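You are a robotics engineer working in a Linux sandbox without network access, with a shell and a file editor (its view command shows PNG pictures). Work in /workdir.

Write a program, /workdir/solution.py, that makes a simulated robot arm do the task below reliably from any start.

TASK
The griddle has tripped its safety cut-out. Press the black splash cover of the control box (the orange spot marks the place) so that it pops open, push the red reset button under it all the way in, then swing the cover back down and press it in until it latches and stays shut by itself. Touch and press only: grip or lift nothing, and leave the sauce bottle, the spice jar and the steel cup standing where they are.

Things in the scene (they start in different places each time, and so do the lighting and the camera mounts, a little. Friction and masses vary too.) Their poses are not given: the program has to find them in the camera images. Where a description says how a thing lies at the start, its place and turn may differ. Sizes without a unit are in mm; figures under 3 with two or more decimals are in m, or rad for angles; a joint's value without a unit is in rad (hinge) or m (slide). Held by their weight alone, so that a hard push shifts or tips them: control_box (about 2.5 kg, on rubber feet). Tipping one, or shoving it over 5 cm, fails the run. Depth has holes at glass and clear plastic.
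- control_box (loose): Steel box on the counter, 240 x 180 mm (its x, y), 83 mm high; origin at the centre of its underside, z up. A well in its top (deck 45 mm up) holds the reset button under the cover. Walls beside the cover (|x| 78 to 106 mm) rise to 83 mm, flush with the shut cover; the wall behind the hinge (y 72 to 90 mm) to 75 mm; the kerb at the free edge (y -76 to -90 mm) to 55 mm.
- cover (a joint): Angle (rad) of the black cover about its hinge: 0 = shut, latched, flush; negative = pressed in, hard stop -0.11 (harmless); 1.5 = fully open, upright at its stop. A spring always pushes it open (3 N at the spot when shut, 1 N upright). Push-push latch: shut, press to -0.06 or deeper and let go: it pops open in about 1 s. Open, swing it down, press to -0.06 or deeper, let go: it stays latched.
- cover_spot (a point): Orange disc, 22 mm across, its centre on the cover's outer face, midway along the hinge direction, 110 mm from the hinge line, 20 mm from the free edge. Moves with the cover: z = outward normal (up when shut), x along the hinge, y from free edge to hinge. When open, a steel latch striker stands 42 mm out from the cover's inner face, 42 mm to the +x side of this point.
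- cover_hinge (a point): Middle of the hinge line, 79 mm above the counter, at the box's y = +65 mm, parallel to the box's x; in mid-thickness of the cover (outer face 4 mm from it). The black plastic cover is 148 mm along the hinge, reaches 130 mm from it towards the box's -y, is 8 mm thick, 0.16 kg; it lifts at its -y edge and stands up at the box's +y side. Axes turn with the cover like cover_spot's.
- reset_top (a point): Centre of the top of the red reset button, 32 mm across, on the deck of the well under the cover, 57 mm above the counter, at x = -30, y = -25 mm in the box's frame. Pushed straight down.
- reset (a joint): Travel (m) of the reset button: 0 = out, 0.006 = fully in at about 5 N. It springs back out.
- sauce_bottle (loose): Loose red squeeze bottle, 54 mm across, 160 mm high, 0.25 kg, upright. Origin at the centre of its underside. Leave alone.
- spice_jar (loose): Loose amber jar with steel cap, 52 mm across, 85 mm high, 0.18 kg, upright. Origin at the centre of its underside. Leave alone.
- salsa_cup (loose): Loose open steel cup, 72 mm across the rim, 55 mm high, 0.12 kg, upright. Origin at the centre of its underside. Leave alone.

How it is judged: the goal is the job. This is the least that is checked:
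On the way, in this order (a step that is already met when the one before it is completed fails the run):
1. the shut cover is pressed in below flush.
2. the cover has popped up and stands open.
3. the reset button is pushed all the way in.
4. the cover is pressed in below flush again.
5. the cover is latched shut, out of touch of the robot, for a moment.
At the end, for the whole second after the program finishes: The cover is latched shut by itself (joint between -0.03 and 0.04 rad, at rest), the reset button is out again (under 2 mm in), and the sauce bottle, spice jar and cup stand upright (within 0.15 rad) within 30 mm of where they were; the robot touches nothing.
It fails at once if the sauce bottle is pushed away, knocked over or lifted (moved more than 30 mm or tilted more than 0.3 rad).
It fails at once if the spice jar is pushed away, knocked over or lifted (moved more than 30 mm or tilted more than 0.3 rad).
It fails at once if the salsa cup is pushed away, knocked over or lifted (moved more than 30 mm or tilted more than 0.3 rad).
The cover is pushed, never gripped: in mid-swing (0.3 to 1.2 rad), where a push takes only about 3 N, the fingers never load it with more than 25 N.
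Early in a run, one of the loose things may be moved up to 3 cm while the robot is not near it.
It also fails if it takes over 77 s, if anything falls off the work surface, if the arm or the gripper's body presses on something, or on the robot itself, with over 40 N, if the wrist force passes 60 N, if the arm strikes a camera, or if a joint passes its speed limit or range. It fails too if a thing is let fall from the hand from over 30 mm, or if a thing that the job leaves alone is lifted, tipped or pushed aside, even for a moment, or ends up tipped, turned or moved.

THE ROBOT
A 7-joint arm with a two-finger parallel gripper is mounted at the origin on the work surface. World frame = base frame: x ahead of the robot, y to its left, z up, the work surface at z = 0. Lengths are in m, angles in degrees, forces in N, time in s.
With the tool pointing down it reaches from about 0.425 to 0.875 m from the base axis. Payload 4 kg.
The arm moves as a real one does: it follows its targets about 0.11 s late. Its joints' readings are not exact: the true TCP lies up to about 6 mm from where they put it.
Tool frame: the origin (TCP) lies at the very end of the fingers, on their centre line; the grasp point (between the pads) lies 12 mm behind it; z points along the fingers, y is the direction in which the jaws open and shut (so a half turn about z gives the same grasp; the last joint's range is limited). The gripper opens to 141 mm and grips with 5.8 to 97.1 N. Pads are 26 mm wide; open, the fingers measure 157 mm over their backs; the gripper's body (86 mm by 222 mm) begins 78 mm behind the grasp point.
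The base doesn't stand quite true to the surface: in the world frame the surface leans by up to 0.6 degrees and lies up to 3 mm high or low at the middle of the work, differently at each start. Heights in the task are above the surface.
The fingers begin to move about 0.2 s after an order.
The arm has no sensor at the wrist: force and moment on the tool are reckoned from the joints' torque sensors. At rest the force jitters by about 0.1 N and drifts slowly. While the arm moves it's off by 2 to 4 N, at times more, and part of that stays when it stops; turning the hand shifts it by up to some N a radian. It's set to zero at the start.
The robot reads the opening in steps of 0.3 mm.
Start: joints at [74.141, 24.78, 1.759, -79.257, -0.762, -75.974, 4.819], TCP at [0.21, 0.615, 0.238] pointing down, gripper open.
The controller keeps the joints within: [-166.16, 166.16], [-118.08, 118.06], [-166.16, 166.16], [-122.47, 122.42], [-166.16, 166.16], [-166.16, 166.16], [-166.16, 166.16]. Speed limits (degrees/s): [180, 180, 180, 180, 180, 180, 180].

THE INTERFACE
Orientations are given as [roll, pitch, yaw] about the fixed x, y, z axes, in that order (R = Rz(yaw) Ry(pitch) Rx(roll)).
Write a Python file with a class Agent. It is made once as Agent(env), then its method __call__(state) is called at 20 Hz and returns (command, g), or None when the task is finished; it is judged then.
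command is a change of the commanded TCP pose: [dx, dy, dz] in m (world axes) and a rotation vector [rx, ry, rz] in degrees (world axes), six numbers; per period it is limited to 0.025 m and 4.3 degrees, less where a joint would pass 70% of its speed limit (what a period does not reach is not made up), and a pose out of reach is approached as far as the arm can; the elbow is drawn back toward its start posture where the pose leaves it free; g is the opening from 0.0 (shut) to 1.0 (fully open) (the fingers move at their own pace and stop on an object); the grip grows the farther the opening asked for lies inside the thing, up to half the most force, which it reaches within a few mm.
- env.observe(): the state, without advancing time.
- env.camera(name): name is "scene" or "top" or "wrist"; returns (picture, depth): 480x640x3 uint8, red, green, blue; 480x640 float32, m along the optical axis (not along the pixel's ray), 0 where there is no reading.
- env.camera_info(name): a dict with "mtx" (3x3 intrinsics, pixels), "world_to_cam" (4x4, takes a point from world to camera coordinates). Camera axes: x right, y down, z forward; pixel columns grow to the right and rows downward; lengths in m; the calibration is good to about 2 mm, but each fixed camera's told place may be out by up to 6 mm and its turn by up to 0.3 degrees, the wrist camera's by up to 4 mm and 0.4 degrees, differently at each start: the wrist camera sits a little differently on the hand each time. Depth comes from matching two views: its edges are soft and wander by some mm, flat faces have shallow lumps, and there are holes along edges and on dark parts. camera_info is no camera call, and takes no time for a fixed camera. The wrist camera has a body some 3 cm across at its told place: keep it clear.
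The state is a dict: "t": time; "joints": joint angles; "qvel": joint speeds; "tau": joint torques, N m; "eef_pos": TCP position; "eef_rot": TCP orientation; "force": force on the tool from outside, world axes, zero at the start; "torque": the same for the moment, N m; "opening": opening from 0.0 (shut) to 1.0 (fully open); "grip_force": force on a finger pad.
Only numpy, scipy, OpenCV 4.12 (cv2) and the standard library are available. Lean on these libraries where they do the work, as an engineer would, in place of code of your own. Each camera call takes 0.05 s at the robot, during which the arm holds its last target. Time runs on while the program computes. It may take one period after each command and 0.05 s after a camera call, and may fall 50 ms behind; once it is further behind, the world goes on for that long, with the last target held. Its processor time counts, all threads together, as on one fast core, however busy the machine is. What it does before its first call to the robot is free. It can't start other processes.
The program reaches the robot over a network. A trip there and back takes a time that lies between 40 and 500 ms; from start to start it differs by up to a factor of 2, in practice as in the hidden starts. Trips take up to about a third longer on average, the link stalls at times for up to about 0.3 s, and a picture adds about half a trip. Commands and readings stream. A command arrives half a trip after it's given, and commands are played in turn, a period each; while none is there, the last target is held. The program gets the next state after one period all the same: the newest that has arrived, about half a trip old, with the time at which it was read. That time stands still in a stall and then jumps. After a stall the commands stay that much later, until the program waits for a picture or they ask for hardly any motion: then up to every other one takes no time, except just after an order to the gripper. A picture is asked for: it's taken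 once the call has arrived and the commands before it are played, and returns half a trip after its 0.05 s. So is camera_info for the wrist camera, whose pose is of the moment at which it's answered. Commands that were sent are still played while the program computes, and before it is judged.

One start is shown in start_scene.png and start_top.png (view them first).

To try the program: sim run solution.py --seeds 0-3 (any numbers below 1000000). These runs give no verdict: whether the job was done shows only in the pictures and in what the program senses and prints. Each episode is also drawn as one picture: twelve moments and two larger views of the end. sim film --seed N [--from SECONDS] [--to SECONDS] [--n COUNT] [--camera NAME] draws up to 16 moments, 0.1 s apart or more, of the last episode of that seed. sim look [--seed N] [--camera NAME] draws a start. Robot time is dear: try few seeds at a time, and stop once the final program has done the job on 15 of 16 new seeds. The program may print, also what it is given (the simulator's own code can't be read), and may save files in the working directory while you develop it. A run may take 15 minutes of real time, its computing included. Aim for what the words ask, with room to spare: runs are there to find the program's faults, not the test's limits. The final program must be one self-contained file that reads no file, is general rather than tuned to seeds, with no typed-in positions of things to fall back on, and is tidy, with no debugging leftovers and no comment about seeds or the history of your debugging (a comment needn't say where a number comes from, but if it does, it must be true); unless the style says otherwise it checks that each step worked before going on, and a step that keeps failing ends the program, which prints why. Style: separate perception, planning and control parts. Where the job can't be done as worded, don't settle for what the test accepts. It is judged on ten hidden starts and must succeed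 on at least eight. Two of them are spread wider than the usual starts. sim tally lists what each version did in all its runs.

View /workdir/start_scene.png

View /workdir/start_top.png

```bash
cd /workdir; ls -la; sim --help; sim run --help; sim look --help; sim film --help; nproc; python3 -V
```

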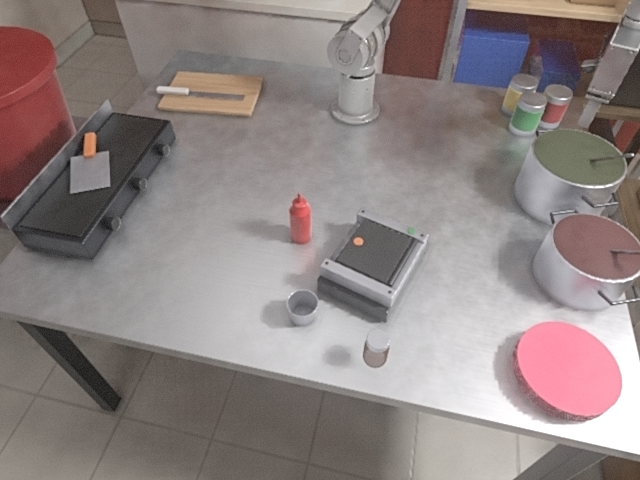

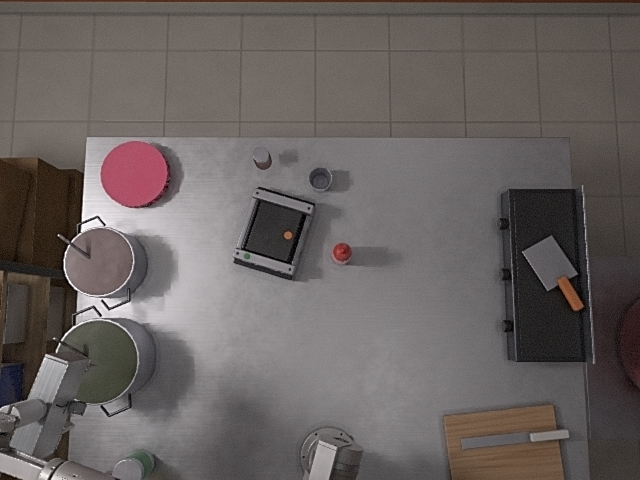

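```text
total 840
drwxr-xr-x  3 agent agent   4096 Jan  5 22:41 .
drwxr-xr-x 23 root  root    4096 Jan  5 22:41 ..
drwxr-xr-x  2 agent agent   4096 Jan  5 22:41 pics
-rw-r--r--  1 agent agent 421011 Jan  1  1970 start_scene.png
-rw-r--r--  1 agent agent 425004 Jan  1  1970 start_top.png
usage: sim [-h] {run,look,film,tally} ...

positional arguments:
  {run,look,film,tally}

options:
  -h, --help            show this help message and exit
usage: sim run [-h] [--seeds SEEDS] [--film] program

positional arguments:
  program

options:
  -h, --help     show this help message and exit
  --seeds SEEDS
  --film
usage: sim look [-h] [--seed SEED] [--camera CAMERA]

options:
  -h, --help       show this help message and exit
  --seed SEED
  --camera CAMERA
usage: sim film [-h] [--seed SEED] [--from START] [--to STOP] [--n N]
                [--camera CAMERA]

options:
  -h, --help       show this help message and exit
  --seed SEED
  --from START
  --to STOP
  --n N
  --camera CAMERA
4
Python 3.13.15
```

```bash
cd /workdir; sim tally; for s in 1 2 3 4 5 6 7 8; do sim look --seed $s --camera top; done; sim look --seed 1 --camera wrist; ls pics; python3 -c "import matplotlib; print('mpl')"
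```

```text
no runs yet
picture: /workdir/pics/look_1.png
picture: /workdir/pics/look_2.png
picture: /workdir/pics/look_3.png
picture: /workdir/pics/look_4.png
picture: /workdir/pics/look_5.png
picture: /workdir/pics/look_6.png
picture: /workdir/pics/look_7.png
picture: /workdir/pics/look_8.png
picture: /workdir/pics/look_9.png
look_1.png
look_2.png
look_3.png
look_4.png
look_5.png
look_6.png
look_7.png
look_8.png
look_9.png
Traceback (most recent call last):
  File "<string>", line 1, in <module>
    import matplotlib; print('mpl')
    ^^^^^^^^^^^^^^^^^
ModuleNotFoundError: No module named 'matplotlib'
```

```bash
cd /workdir; python3 -c "
import cv2,numpy as np
I=[cv2.imread(f'pics/look_{i}.png') for i in range(1,10)]
print(I[0].shape)
cv2.imwrite('m.png',np.vstack([np.hstack(I[i:i+3]) for i in (0,3,6)]))"
```

View /workdir/m.png

```text
(480, 640, 3)
```

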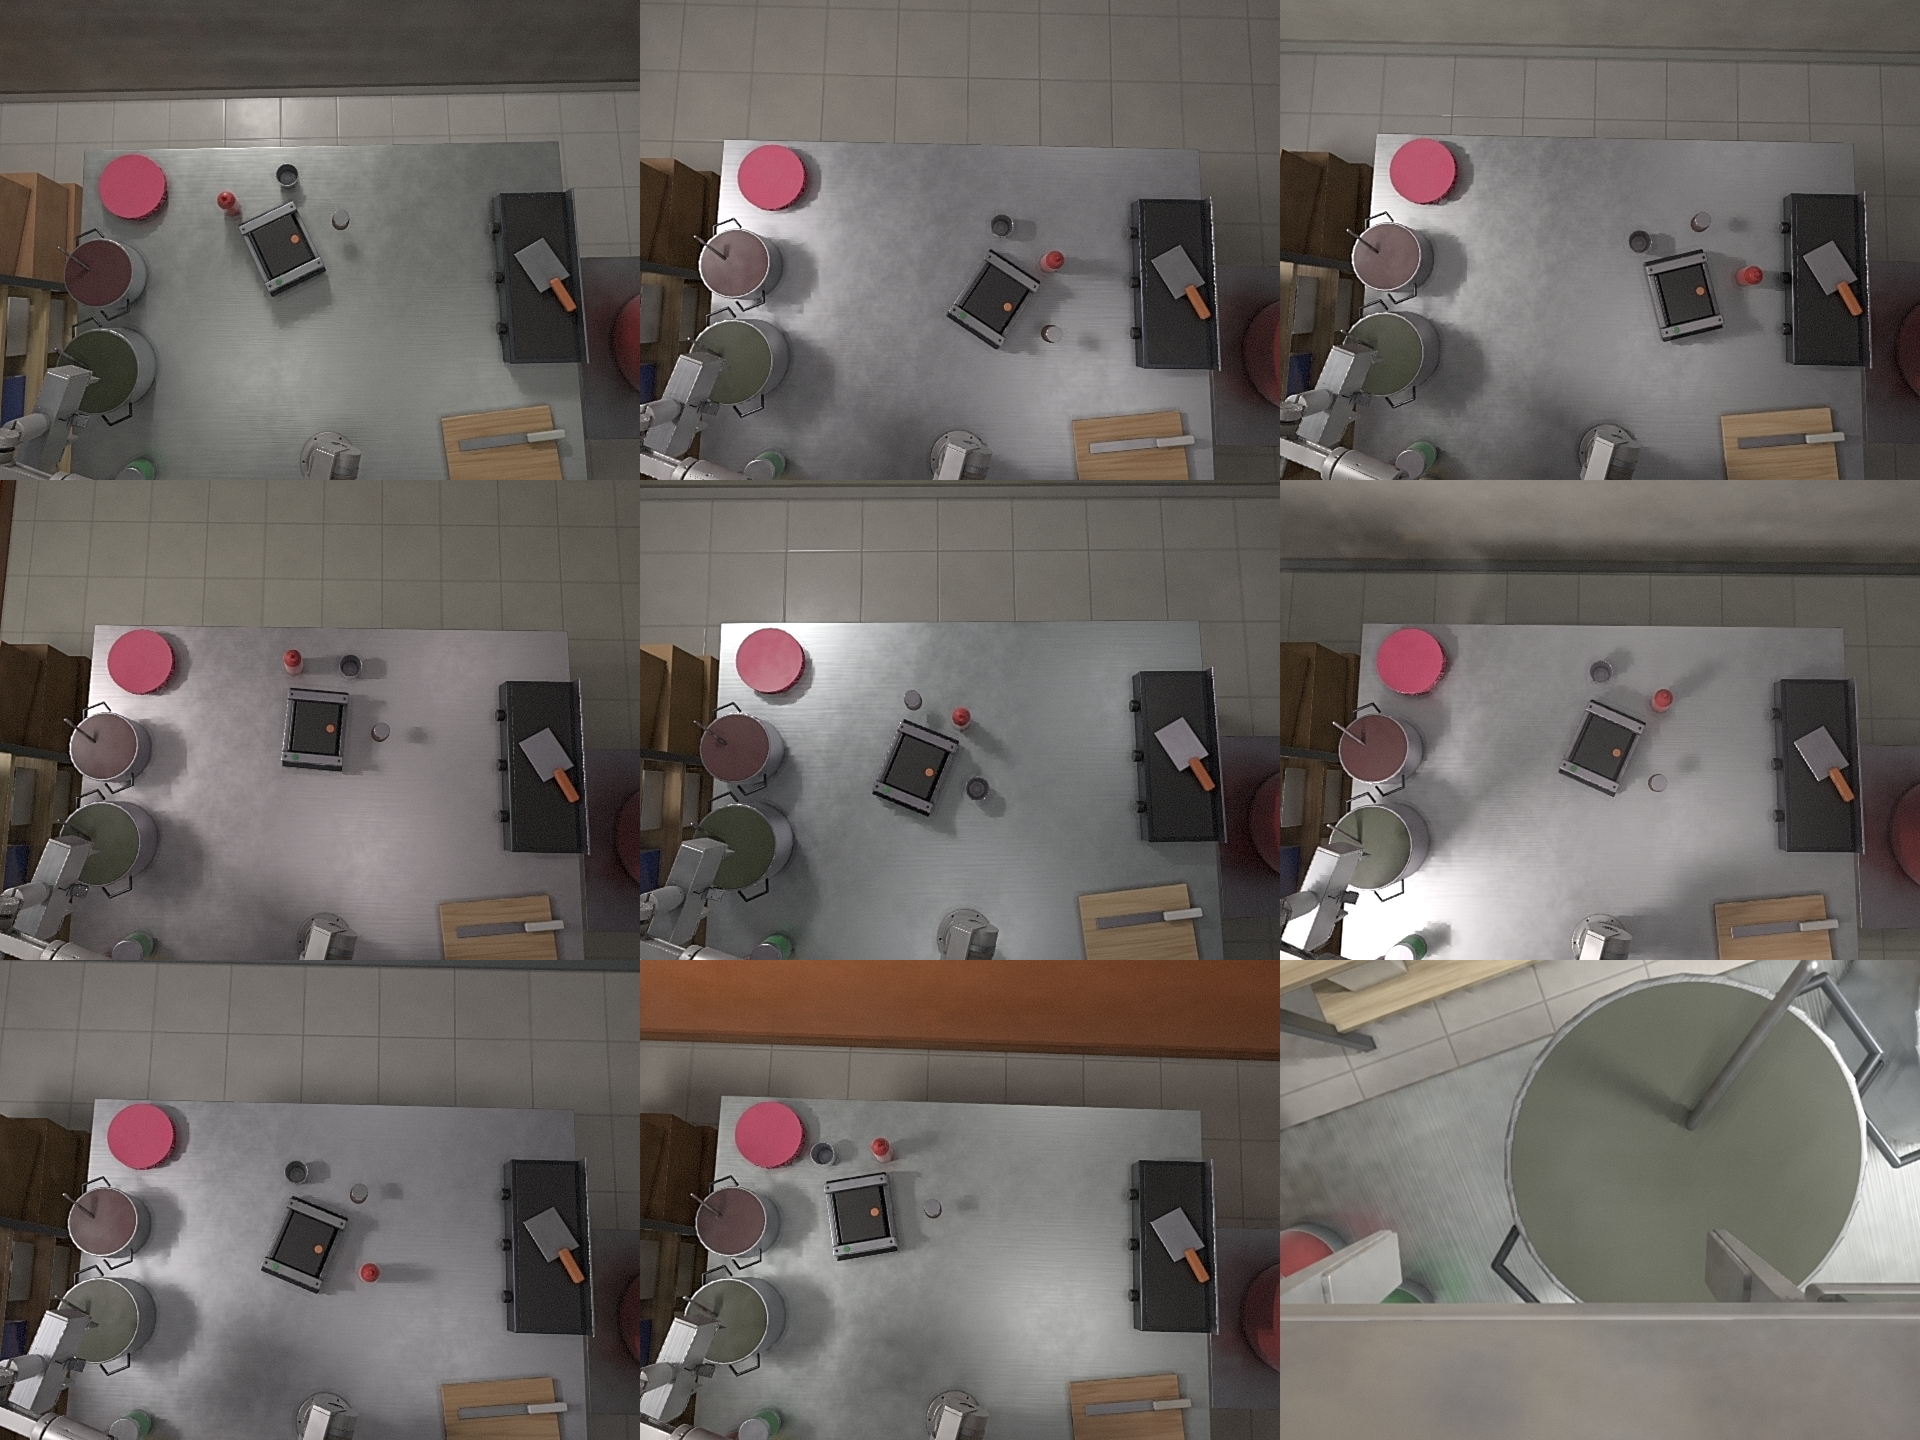

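```bash
cd /workdir; mkdir -p data; cat > ex1.py <<'E'
import numpy as np, cv2, pickle, time
from scipy.spatial.transform import Rotation as Ro
np.set_printoptions(precision=4,suppress=True,linewidth=150)
class Agent:
    def __init__(s,env): s.env=env; s.g=None; s.D={}
    def __call__(s,st):
        s.st=st
        if s.g is None: s.g=s.run()
        return next(s.g,None)
    def snap(s,n,k):
        im,d=s.env.camera(n); i=s.env.camera_info(n); st=s.env.observe(); s.D[k]=(im,d,i,st); print(k,st['t']); return im,d,i
    def go(s,p,R,T):
        n=int(T*20); dp=p-s.p; dr=(R*s.R.inv()).as_rotvec(degrees=True)
        u=np.linspace(0,1,n+1); u=3*u*u-2*u**3
        for du in np.diff(u): yield np.r_[dp*du,dr*du],0.
        s.p,s.R=p,R
    def wait(s,n):
        for _ in range(n): yield np.zeros(6),0.
    def run(s):
        print(s.st)
        s.p=np.array(s.st['eef_pos']); s.R=Ro.from_euler('xyz',s.st['eef_rot'],degrees=True)
        im,d,i=s.snap('top','top'); print(i); print(s.snap('scene','scene')[2]); _,_,w=s.snap('wrist','w0')
        T=np.eye(4);T[:3,:3]=s.R.as_matrix();T[:3,3]=s.p
        print(T,w['mtx'],np.linalg.inv(T)@np.linalg.inv(w['world_to_cam']),sep='\n')
        K=np.array(i['mtx']);C=np.linalg.inv(i['world_to_cam'])
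        v,u=np.mgrid[:480,:640]; P=np.stack([(u-K[0,2])/K[0,0]*d,(v-K[1,2])/K[1,1]*d,d],-1)@C[:3,:3].T+C[:3,3]
        h=cv2.cvtColor(im,cv2.COLOR_RGB2HSV)
        m=(h[...,0]>7)&(h[...,0]<22)&(h[...,1]>100)&(abs(P[...,2]-.083)<.015)&(abs(P[...,1])<.4)&(P[...,0]>.3)&(P[...,0]<.9)
        c=np.median(P[m],0);print('spot',c,m.sum())
        yield from s.go(s.p+[0,0,.12],s.R,1)
        R=Ro.from_euler('xyz',[180,0,90 if np.sin(np.radians(s.st['eef_rot'][2]))>0 else -90],degrees=True)
        yield from s.go(np.r_[c[:2],.3],R,3)
        yield from s.wait(20); print(s.p,s.st)
        s.snap('wrist','w1'); s.snap('scene','s1');s.snap('top','t1')
        yield from s.go(np.r_[c[:2],.2],R,1)
        yield from s.wait(20);s.snap('wrist','w2'); s.snap('scene','s2')
        yield from s.go(np.r_[c[:2],.1],R,1)
        yield from s.wait(20);s.snap('wrist','w3'); s.snap('scene','s3')
        f0=np.array(s.st['force'])
        for k in range(45):
            yield from s.go(s.p-[0,0,.001],R,.15)
            yield from s.wait(10)
            f=np.array(s.st['force'])-f0
            print(round(s.st['t'],2),s.p,np.array(s.st['eef_pos']),f)
            if f[2]>18:break
        yield from s.go(s.p+[0,0,.03],R,1)
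        yield from s.go(s.p+[0,-.04,.06],R,1)
        yield from s.go(s.p+[0,0,.1],R,1)
        yield from s.wait(30);s.snap('wrist','w4'); s.snap('scene','s4');s.snap('top','t4')
        pickle.dump(s.D,open('data/ex1.pkl','wb'))
E
sim run ex1.py --seeds 4
```

```text
seed 4: ran (35.18 s)
  peaks (forces smoothed over 0.04 s; joint_speed as a share of its limit): {'wrist_N': 19.08, 'joint_speed': 0.29}
  printed:
    {'t': 0.0, 'joints': array([ 74.3198,  24.782 ,   1.9595, -79.2636,  -0.7663, -75.9388,   4.9187]), 'qvel': array([ 0.3841, -0.0988, -0.0719,  0.048 ,  0.0671, -0.0132, -0.0009]), 'tau': array([ -0.2081, -44.0923,  -1.9298,  18.8324,  -1.6082,  -0.0728,  -0.0056]), 'eef_pos': array([0.2067, 0.6167, 0.2383]), 'eef_rot': array([-179.9199,   -0.023 ,   71.3661]), 'force': array([0., 0., 0.]), 'torque': array([ 0.0082, -0.0059,  0.0088]), 'grip_force': 0.0, 'opening': 0.999402220324509}
    top 0.1333
    {'mtx': array([[547.0704,   0.    , 322.5566],
           [  0.    , 547.0704, 240.5545],
           [  0.    ,   0.    ,   1.    ]]), 'world_to_cam': array([[ 0.0119, -0.9999, -0.0078,  0.009 ],
           [-0.9902, -0.0107, -0.1396,  0.639 ],
           [ 0.1395,  0.0094, -0.9902,  1.595 ],
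           [ 0.    ,  0.    ,  0.    ,  1.    ]])}
    scene 0.3083
    {'mtx': array([[468.3215,   0.    , 317.1423],
           [  0.    , 468.3215, 234.0908],
           [  0.    ,   0.    ,   1.    ]]), 'world_to_cam': array([[-0.2562,  0.9666, -0.0055,  0.1296],
           [ 0.7369,  0.1917, -0.6482, -0.4017],
           [-0.6255, -0.1701, -0.7614,  1.5854],
           [ 0.    ,  0.    ,  0.    ,  1.    ]])}
    w0 0.5583
    [[ 0.3195  0.9476 -0.0012  0.2067]
     [ 0.9476 -0.3195  0.0008  0.6167]
     [ 0.0004 -0.0014 -1.      0.2383]
     [ 0.      0.      0.      1.    ]]
    [[447.3727   0.     318.7361]
     [  0.     447.3727 242.1154]
     [  0.       0.       1.    ]]
    [[-0.0001 -0.9774 -0.2116  0.0661]
     [ 1.     -0.0001 -0.0002  0.0186]
     [ 0.0001 -0.2116  0.9774 -0.1968]
     [ 0.      0.      0.      1.    ]]
    spot [ 0.6115 -0.006   0.089 ] 71
    [ 0.6115 -0.006   0.3   ] {'t': 5.55, 'joints': array([  9.6277,  21.429 ,  -8.4547, -76.8576,   3.0786, -81.8738, -88.4476]), 'qvel': array([-2.4789, -1.2435,  3.6358, -0.9867, -1.3811, -0.0702,  1.2057]), 'tau': array([ -2.8634, -40.7215,  -1.1429,  10.5154,  -1.9558,  -1.0465,   0.3683]), 'eef_pos': array([ 0.6158, -0.0075,  0.3001]), 'eef_rot': array([179.9357,   0.0293,  89.7653]), 'force': array([3.224 , 1.3856, 0.5001]), 'torque': array([ 0.2062, -0.5061,  0.2098]), 'grip_force': 0.0, 'opening': 0.004013663535439796}
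    w1 5.9917
    s1 6.1667
    t1 6.3333
    w2 8.5833
    s2 8.7583
    w3 11.0167
    s3 11.175
    11.82 [ 0.6115 -0.006   0.099 ] [ 0.6152 -0.0077  0.0992] [0.4553 0.5351 0.1223]
    12.48 [ 0.6115 -0.006   0.098 ] [ 0.6153 -0.0077  0.0985] [ 0.9668  1.0695 -0.0779]
    13.12 [ 0.6115 -0.006   0.097 ] [ 0.6153 -0.0077  0.0977] [0.8525 0.8891 0.2307]
    13.78 [ 0.6115 -0.006   0.096 ] [ 0.6154 -0.0077  0.097 ] [0.8343 1.4083 0.3444]
    14.43 [ 0.6115 -0.006   0.095 ] [ 0.6152 -0.0077  0.0952] [1.1407 1.4024 0.7055]
    15.07 [ 0.6115 -0.006   0.094 ] [ 0.6152 -0.0077  0.0942] [1.2806 0.9299 0.7785]
    15.72 [ 0.6115 -0.006   0.093 ] [ 0.6152 -0.0077  0.0932] [1.0189 0.9417 1.3135]
    16.38 [ 0.6115 -0.006   0.092 ] [ 0.6152 -0.0077  0.0922] [0.3727 0.5524 0.9009]
    17.02 [ 0.6115 -0.006   0.091 ] [ 0.6152 -0.0077  0.0912] [0.259  0.5365 0.9137]
    17.68 [ 0.6115 -0.006   0.09  ] [ 0.6152 -0.0077  0.0902] [0.841  0.9653 0.9442]
    18.32 [ 0.6115 -0.006   0.089 ] [ 0.6152 -0.0077  0.0892] [0.9816 0.5247 0.9125]
    18.98 [ 0.6115 -0.006   0.088 ] [ 0.6153 -0.0077  0.0884] [-0.0541  0.1656  3.3335]
    19.62 [ 0.6115 -0.006   0.087 ] [ 0.6153 -0.0078  0.0873] [-0.0203  0.5465  3.6839]
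    20.28 [ 0.6115 -0.006   0.086 ] [ 0.6153 -0.0078  0.0862] [-0.1395  0.9355  3.6671]
    20.93 [ 0.6115 -0.006   0.085 ] [ 0.6153 -0.0078  0.0853] [-0.2978  0.5876  3.8984]
    21.58 [ 0.6115 -0.006   0.084 ] [ 0.6153 -0.0078  0.0842] [-0.5758  0.1028  4.2672]
    22.23 [ 0.6115 -0.006   0.083 ] [ 0.6153 -0.0078  0.0832] [-0.3679  0.3199  4.5417]
    22.88 [ 0.6115 -0.006   0.082 ] [ 0.6153 -0.0078  0.0822] [-0.4227  0.2526  4.3743]
    23.52 [ 0.6115 -0.006   0.081 ] [ 0.6153 -0.0077  0.0812] [-1.1082 -0.3973  4.8951]
    24.18 [ 0.6115 -0.006   0.08  ] [ 0.6153 -0.0077  0.0802] [-1.4662 -0.2047  5.1013]
    24.83 [ 0.6115 -0.006   0.079 ] [ 0.6152 -0.0077  0.0792] [-1.0879 -0.242   4.7   ]
    25.48 [ 0.6115 -0.006   0.078 ] [ 0.6152 -0.0076  0.0782] [-0.6942 -0.1765  4.2547]
    26.12 [ 0.6115 -0.006   0.077 ] [ 0.6153 -0.0076  0.0773] [-0.5639  0.2154  5.3767]
    26.78 [ 0.6115 -0.006   0.076 ] [ 0.6153 -0.0076  0.0769] [-2.0374  0.6221  8.751 ]
    27.43 [ 0.6115 -0.006   0.075 ] [ 0.6153 -0.0076  0.0765] [-3.0012  1.1191 12.7546]
    28.07 [ 0.6115 -0.006   0.074 ] [ 0.6154 -0.0076  0.0762] [-3.8825  0.7878 16.3238]
    28.73 [ 0.6115 -0.006   0.073 ] [ 0.6154 -0.0075  0.0759] [-5.0141  0.2354 20.2589]
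    w4 33.4917
    s4 33.675
    t4 33.8333
seed 4 drawn, picture: /workdir/pics/film_1_4.png
1 run
```

```bash
cd /workdir; python3 -c "
import cv2,numpy as np,pickle
D=pickle.load(open('data/ex1.pkl','rb'))
def dep(k):
    im,d,i,_=D[k];K=i['mtx'];C=np.linalg.inv(i['world_to_cam'])
    v,u=np.mgrid[:480,:640]; P=np.stack([(u-K[0,2])/K[0,0]*d,(v-K[1,2])/K[1,1]*d,d],-1)@C[:3,:3].T+C[:3,3]
    o=cv2.applyColorMap(np.clip((P[...,2]+.01)/.13*255,0,255).astype('u1'),cv2.COLORMAP_TURBO);o[d==0]=0;return o
c=lambda k:D[k][0][...,::-1]
cv2.imwrite('m.png',np.vstack([np.hstack([c('w1'),dep('w1'),dep('top')]),np.hstack([c('w2'),dep('w2'),c('s3')]),np.hstack([c('w4'),dep('w4'),c('s4')])]))"
```

View /workdir/m.png

View /workdir/pics/film_1_4.png

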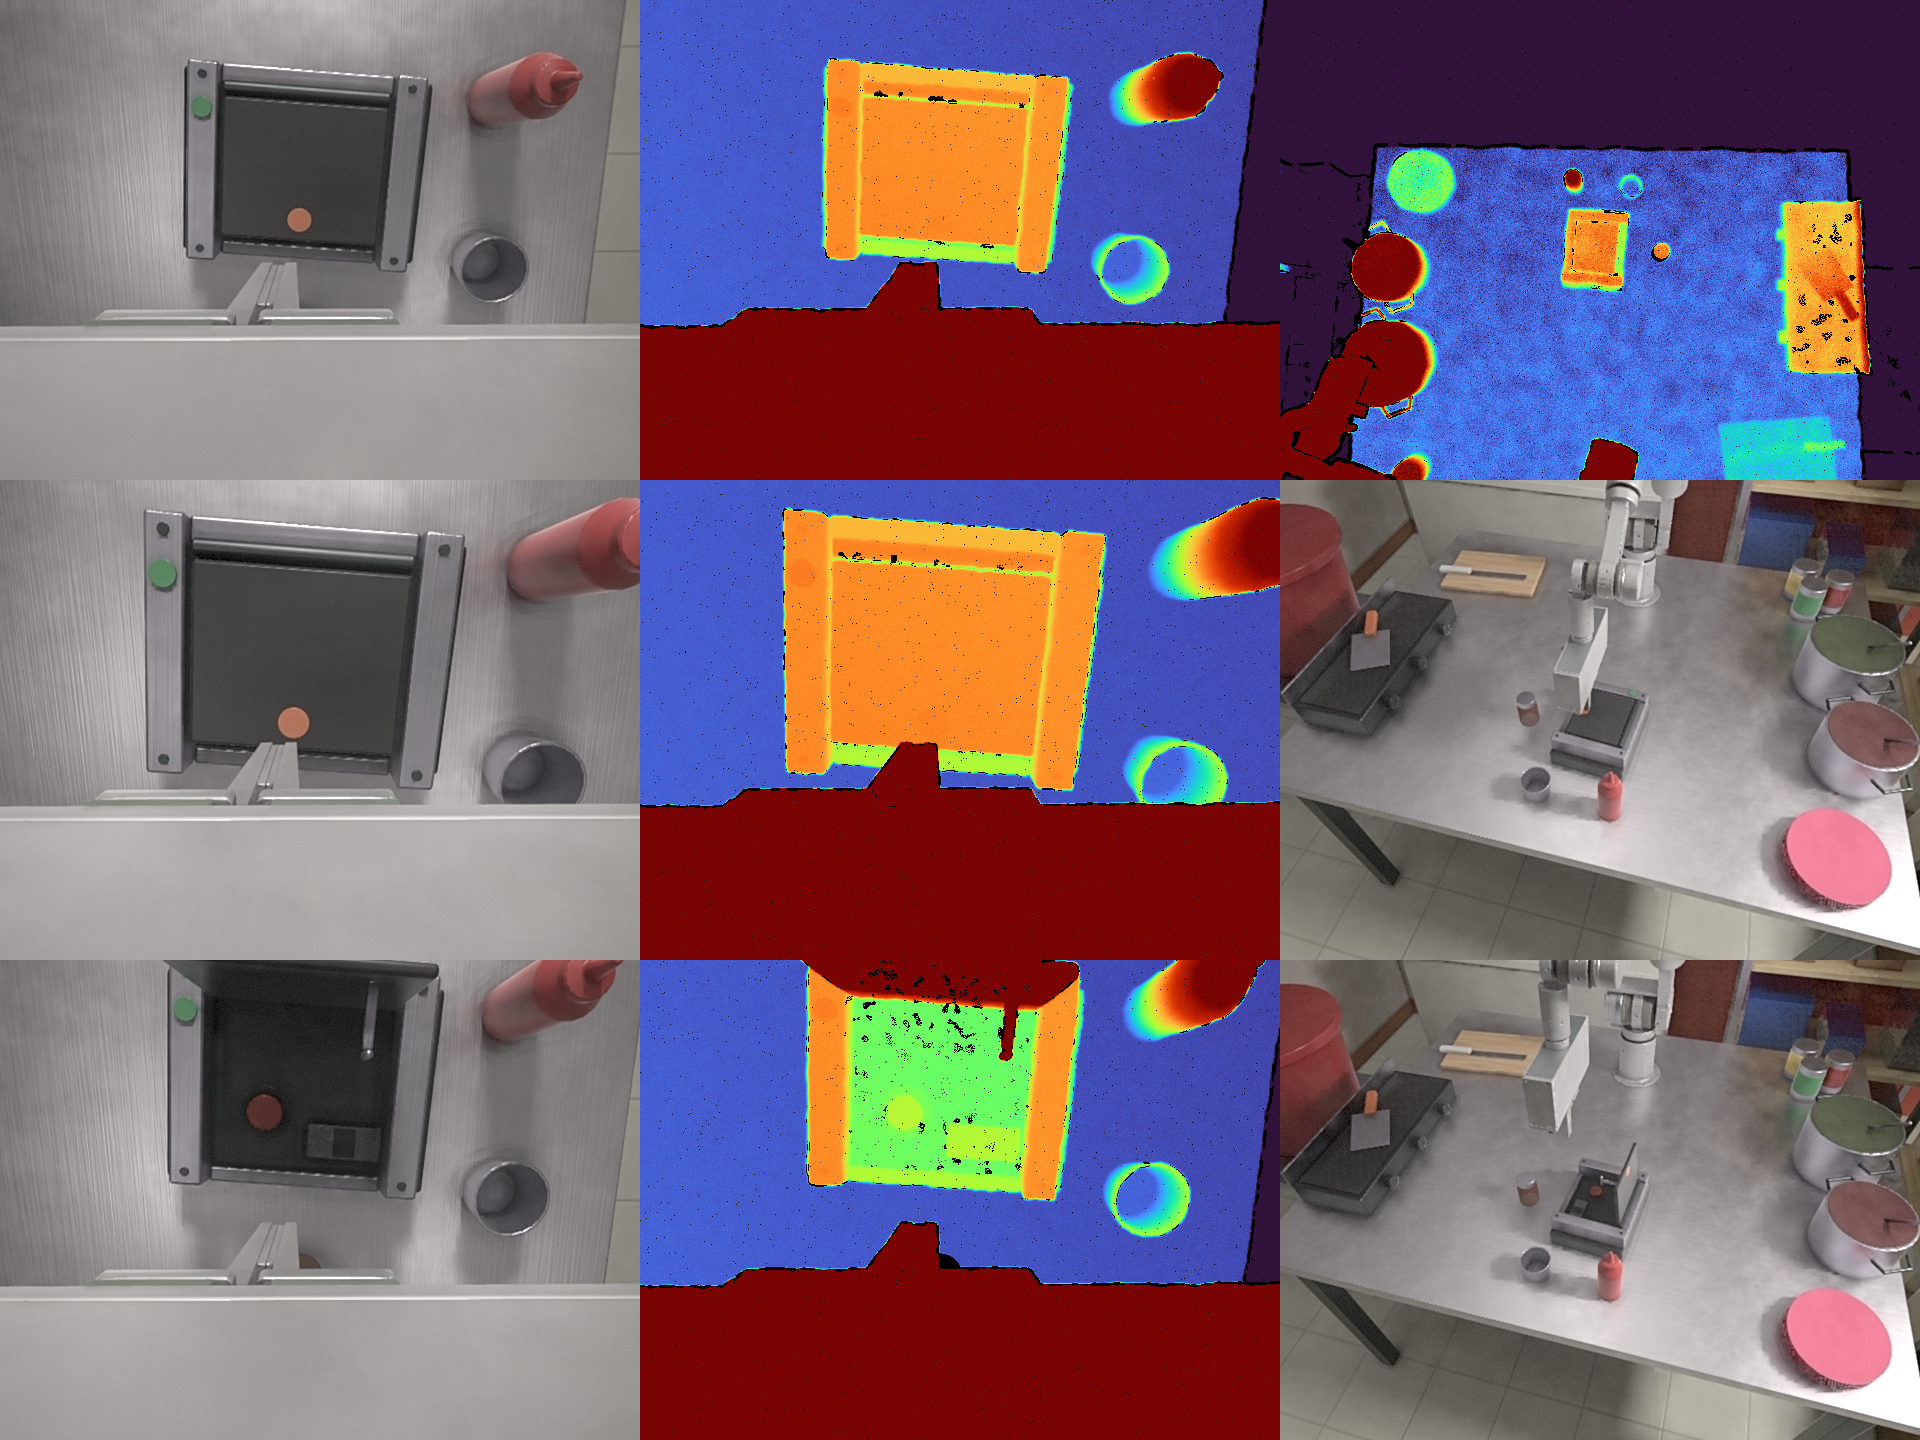

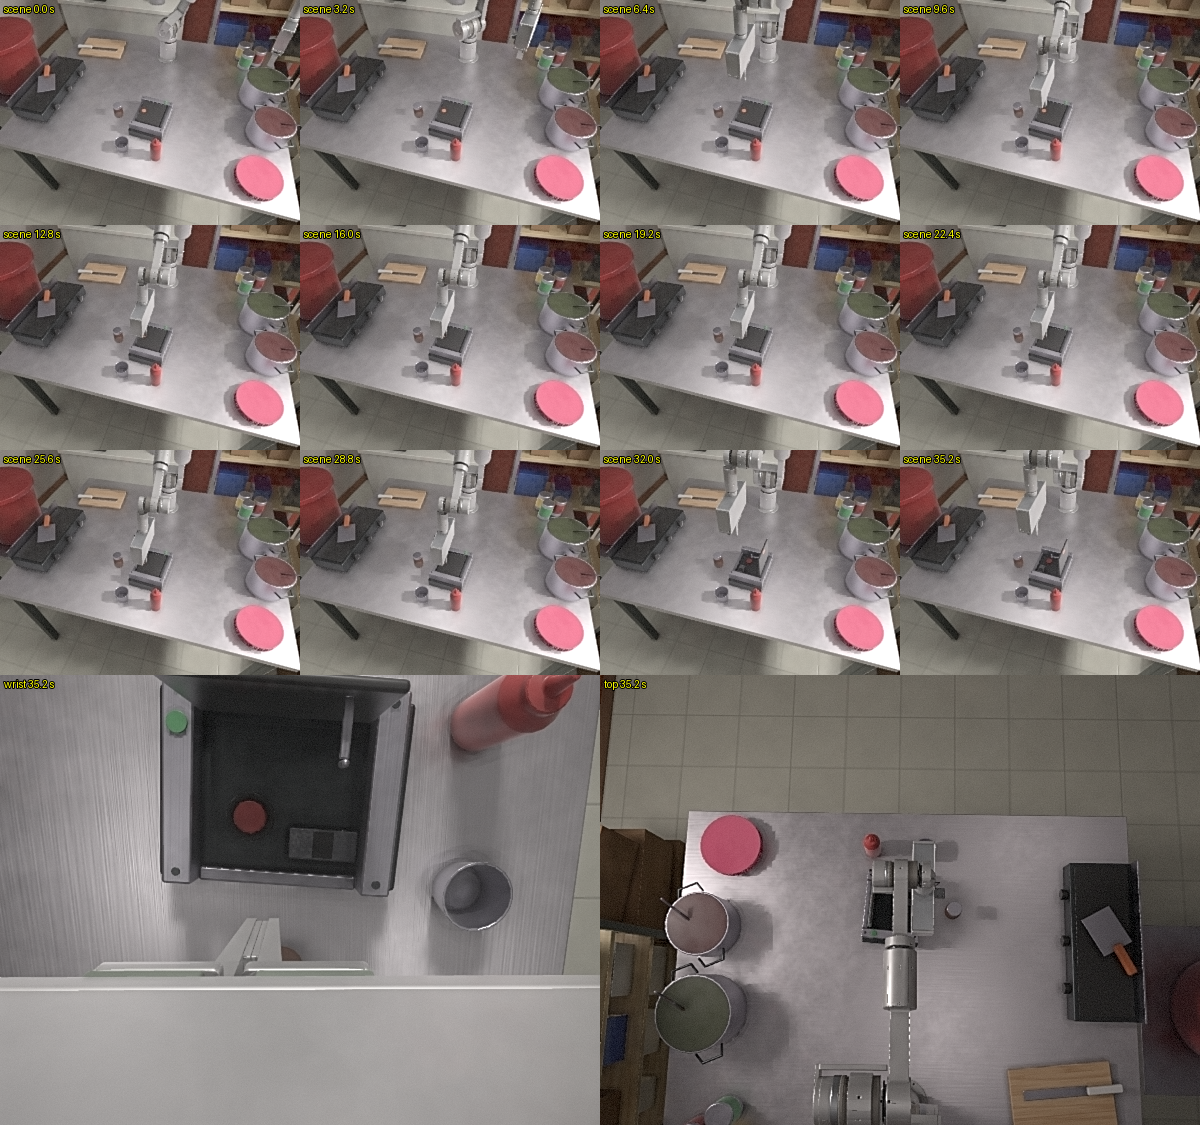

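```bash
cd /workdir; cat > an.py <<'E'
import cv2,numpy as np,pickle
from scipy.spatial.transform import Rotation as Ro
np.set_printoptions(precision=4,suppress=True,linewidth=150)
D=pickle.load(open('data/ex1.pkl','rb'))
def cl(k):
    im,d,i,_=D[k];K=i['mtx'];C=np.linalg.inv(i['world_to_cam'])
    v,u=np.mgrid[:480,:640]; return np.stack([(u-K[0,2])/K[0,0]*d,(v-K[1,2])/K[1,1]*d,d],-1)@C[:3,:3].T+C[:3,3]
for k in ['w1','w2']:
    st=D[k][3];P=cl(k)[D[k][1]>0];Q=Ro.from_euler('xyz',st['eef_rot'],degrees=True).inv().apply(P-st['eef_pos'])
    for z in np.arange(-.14,.02,.01):
        q=Q[(Q[:,2]>z)&(Q[:,2]<z+.01)]
        if len(q)>5:print(k,round(z,3),len(q),np.percentile(q[:,0],[2,50,98]),np.percentile(q[:,1],[2,50,98]))
for k in ['top','scene','w1','w2','w3','w4']:
    im=D[k][0];P=cl(k);h=cv2.cvtColor(im,cv2.COLOR_RGB2HSV)
    m=(h[...,1]>80)&(np.linalg.norm(P-[.6,0,.07],axis=-1)<.06)&(h[...,2]>50)
    if m.sum():print(k,m.sum(),np.median(P[m],0),np.percentile(h[m],[5,50,95],axis=0).T.tolist(),np.median(im[m],0))
    t=(abs(P[...,2])<.02)&(D[k][1]>0)&(np.linalg.norm(P[...,:2]-[.6,0],axis=-1)<.3)
    if t.sum()>100:print('  table',np.linalg.lstsq(np.c_[P[t][:,:2]-[.6,0],np.ones(t.sum())],P[t][:,2])[0])
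P=cl('top'); 
m=(P[...,1]>.3)&(P[...,0]>.3)&(D['top'][1]>0);print(np.percentile(P[m][:,2],[90,99,99.9,100]))
for k in ['top','w1','scene']:
  P=cl(k);m=np.linalg.norm(P[...,:2]-[.8,.1],axis=-1)<.06;print(np.percentile(P[m][:,2],[90,99,99.9,100]))
cv2.imwrite('m.png',np.hstack([cv2.resize(D[k][0][30:300,220:400,::-1],None,fx=4,fy=4,interpolation=cv2.INTER_CUBIC) for k in ('s2','s4')]))
E
python3 an.py
```

View /workdir/m.png

```text
w1 -0.14 23328 [0.0268 0.0275 0.0283] [-0.0282  0.0185  0.0657]
w1 -0.13 17830 [0.0268 0.0275 0.0282] [-0.0351  0.0187  0.0723]
w1 -0.12 14248 [0.0268 0.0275 0.0281] [-0.0416  0.0191  0.0789]
w1 -0.11 6147 [0.0259 0.0274 0.028 ] [-0.0464  0.0174  0.0843]
w1 -0.1 3403 [0.0232 0.0248 0.0255] [-0.0348 -0.0018  0.0444]
w1 -0.09 760 [0.0183 0.0242 0.0249] [-0.0446  0.0044  0.0778]
w1 -0.08 163 [0.0134 0.0179 0.0212] [-0.0656 -0.002   0.0969]
w1 -0.07 336 [0.01   0.0134 0.0177] [-0.0509 -0.0043  0.0522]
w1 -0.06 604 [0.0085 0.0134 0.0142] [-0.0192 -0.0028  0.0161]
w1 -0.05 583 [0.0088 0.0134 0.014 ] [-0.0123 -0.0007  0.0107]
w1 -0.04 441 [0.0108 0.0133 0.014 ] [-0.0105  0.0001  0.01  ]
w1 -0.03 330 [0.0008 0.0132 0.0138] [-0.0108  0.0003  0.0406]
w1 -0.02 281 [-0.0054  0.013   0.0137] [-0.0121  0.0002  0.0475]
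w1 -0.01 204 [-0.006   0.0129  0.0137] [-0.0157 -0.0002  0.0089]
w1 0.0 45 [-0.0207  0.0114  0.0128] [-0.1207 -0.0008  0.0445]
w1 0.01 35 [-0.018   0.0081  0.0101] [-0.0821 -0.0043  0.0715]
w2 -0.14 23371 [0.0268 0.0275 0.0283] [-0.0282  0.0187  0.0658]
w2 -0.13 17946 [0.0268 0.0275 0.0282] [-0.035   0.0187  0.0724]
w2 -0.12 14151 [0.0269 0.0275 0.0281] [-0.0416  0.0189  0.079 ]
w2 -0.11 6168 [0.0259 0.0274 0.028 ] [-0.0464  0.0176  0.0845]
w2 -0.1 3471 [0.0232 0.0248 0.0255] [-0.0352  0.0004  0.057 ]
w2 -0.09 762 [0.0184 0.0243 0.025 ] [-0.0417  0.0061  0.0806]
w2 -0.08 176 [0.0131 0.0175 0.0214] [-0.0589  0.0008  0.107 ]
w2 -0.07 322 [0.0097 0.0135 0.0176] [-0.048  -0.0039  0.0973]
w2 -0.06 654 [0.0077 0.0134 0.0143] [-0.0448 -0.0026  0.0655]
w2 -0.05 581 [0.0082 0.0134 0.014 ] [-0.0108  0.0001  0.0259]
w2 -0.04 426 [0.0119 0.0133 0.0138] [-0.0102 -0.      0.0099]
w2 -0.03 345 [0.0055 0.0132 0.0138] [-0.0136  0.      0.0096]
w2 -0.02 274 [0.0036 0.0131 0.0136] [-0.0106  0.      0.0089]
w2 -0.01 208 [0.0029 0.0129 0.0136] [-0.0088 -0.0002  0.0089]
w2 0.0 42 [-0.0183  0.0108  0.0124] [-0.026  -0.0013  0.1122]
w2 0.01 27 [-0.0234 -0.0133  0.0095] [-0.0559  0.0006  0.1491]
top 81 [ 0.6111 -0.006   0.0894] [[8.0, 8.0, 9.0], [90.0, 113.0, 141.0], [52.0, 116.0, 147.0]] [116.  83.  63.]
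  table [-0.008  -0.0022  0.0047]
scene 77 [ 0.6092 -0.0062  0.0874] [[8.0, 8.0, 8.0], [82.0, 90.0, 114.2], [92.8, 182.0, 211.0]] [182. 136. 116.]
  table [-0.0065 -0.001   0.0046]
w1 551 [ 0.6153 -0.0093  0.0867] [[8.0, 8.0, 8.0], [86.0, 111.0, 125.0], [70.0, 161.0, 166.0]] [161. 106.  85.]
  table [-0.0058 -0.0049  0.0025]
w2 893 [ 0.6157 -0.0092  0.0873] [[8.0, 8.0, 8.0], [88.6, 118.0, 126.0], [77.0, 176.0, 181.0]] [176. 115.  93.]
  table [-0.0048 -0.0063  0.003 ]
w3 183 [ 0.6254 -0.0083  0.0864] [[8.0, 8.0, 8.0], [85.0, 97.0, 116.0], [83.1, 170.0, 184.9]] [170. 121. 101.]
  table [-0.0051 -0.0014  0.0022]
w4 973 [0.587  0.0126 0.0591] [[0.0, 1.0, 1.0], [92.6, 114.0, 123.0], [62.0, 83.0, 89.0]] [83. 46. 46.]
  table [-0.0054 -0.0035  0.0024]
[0.0469 0.1591 0.442  0.4599]
[0.1241 0.1441 0.1534 0.1625]
[0.1307 0.151  0.1599 0.1613]
[0.117  0.1444 0.1554 0.159 ]
```

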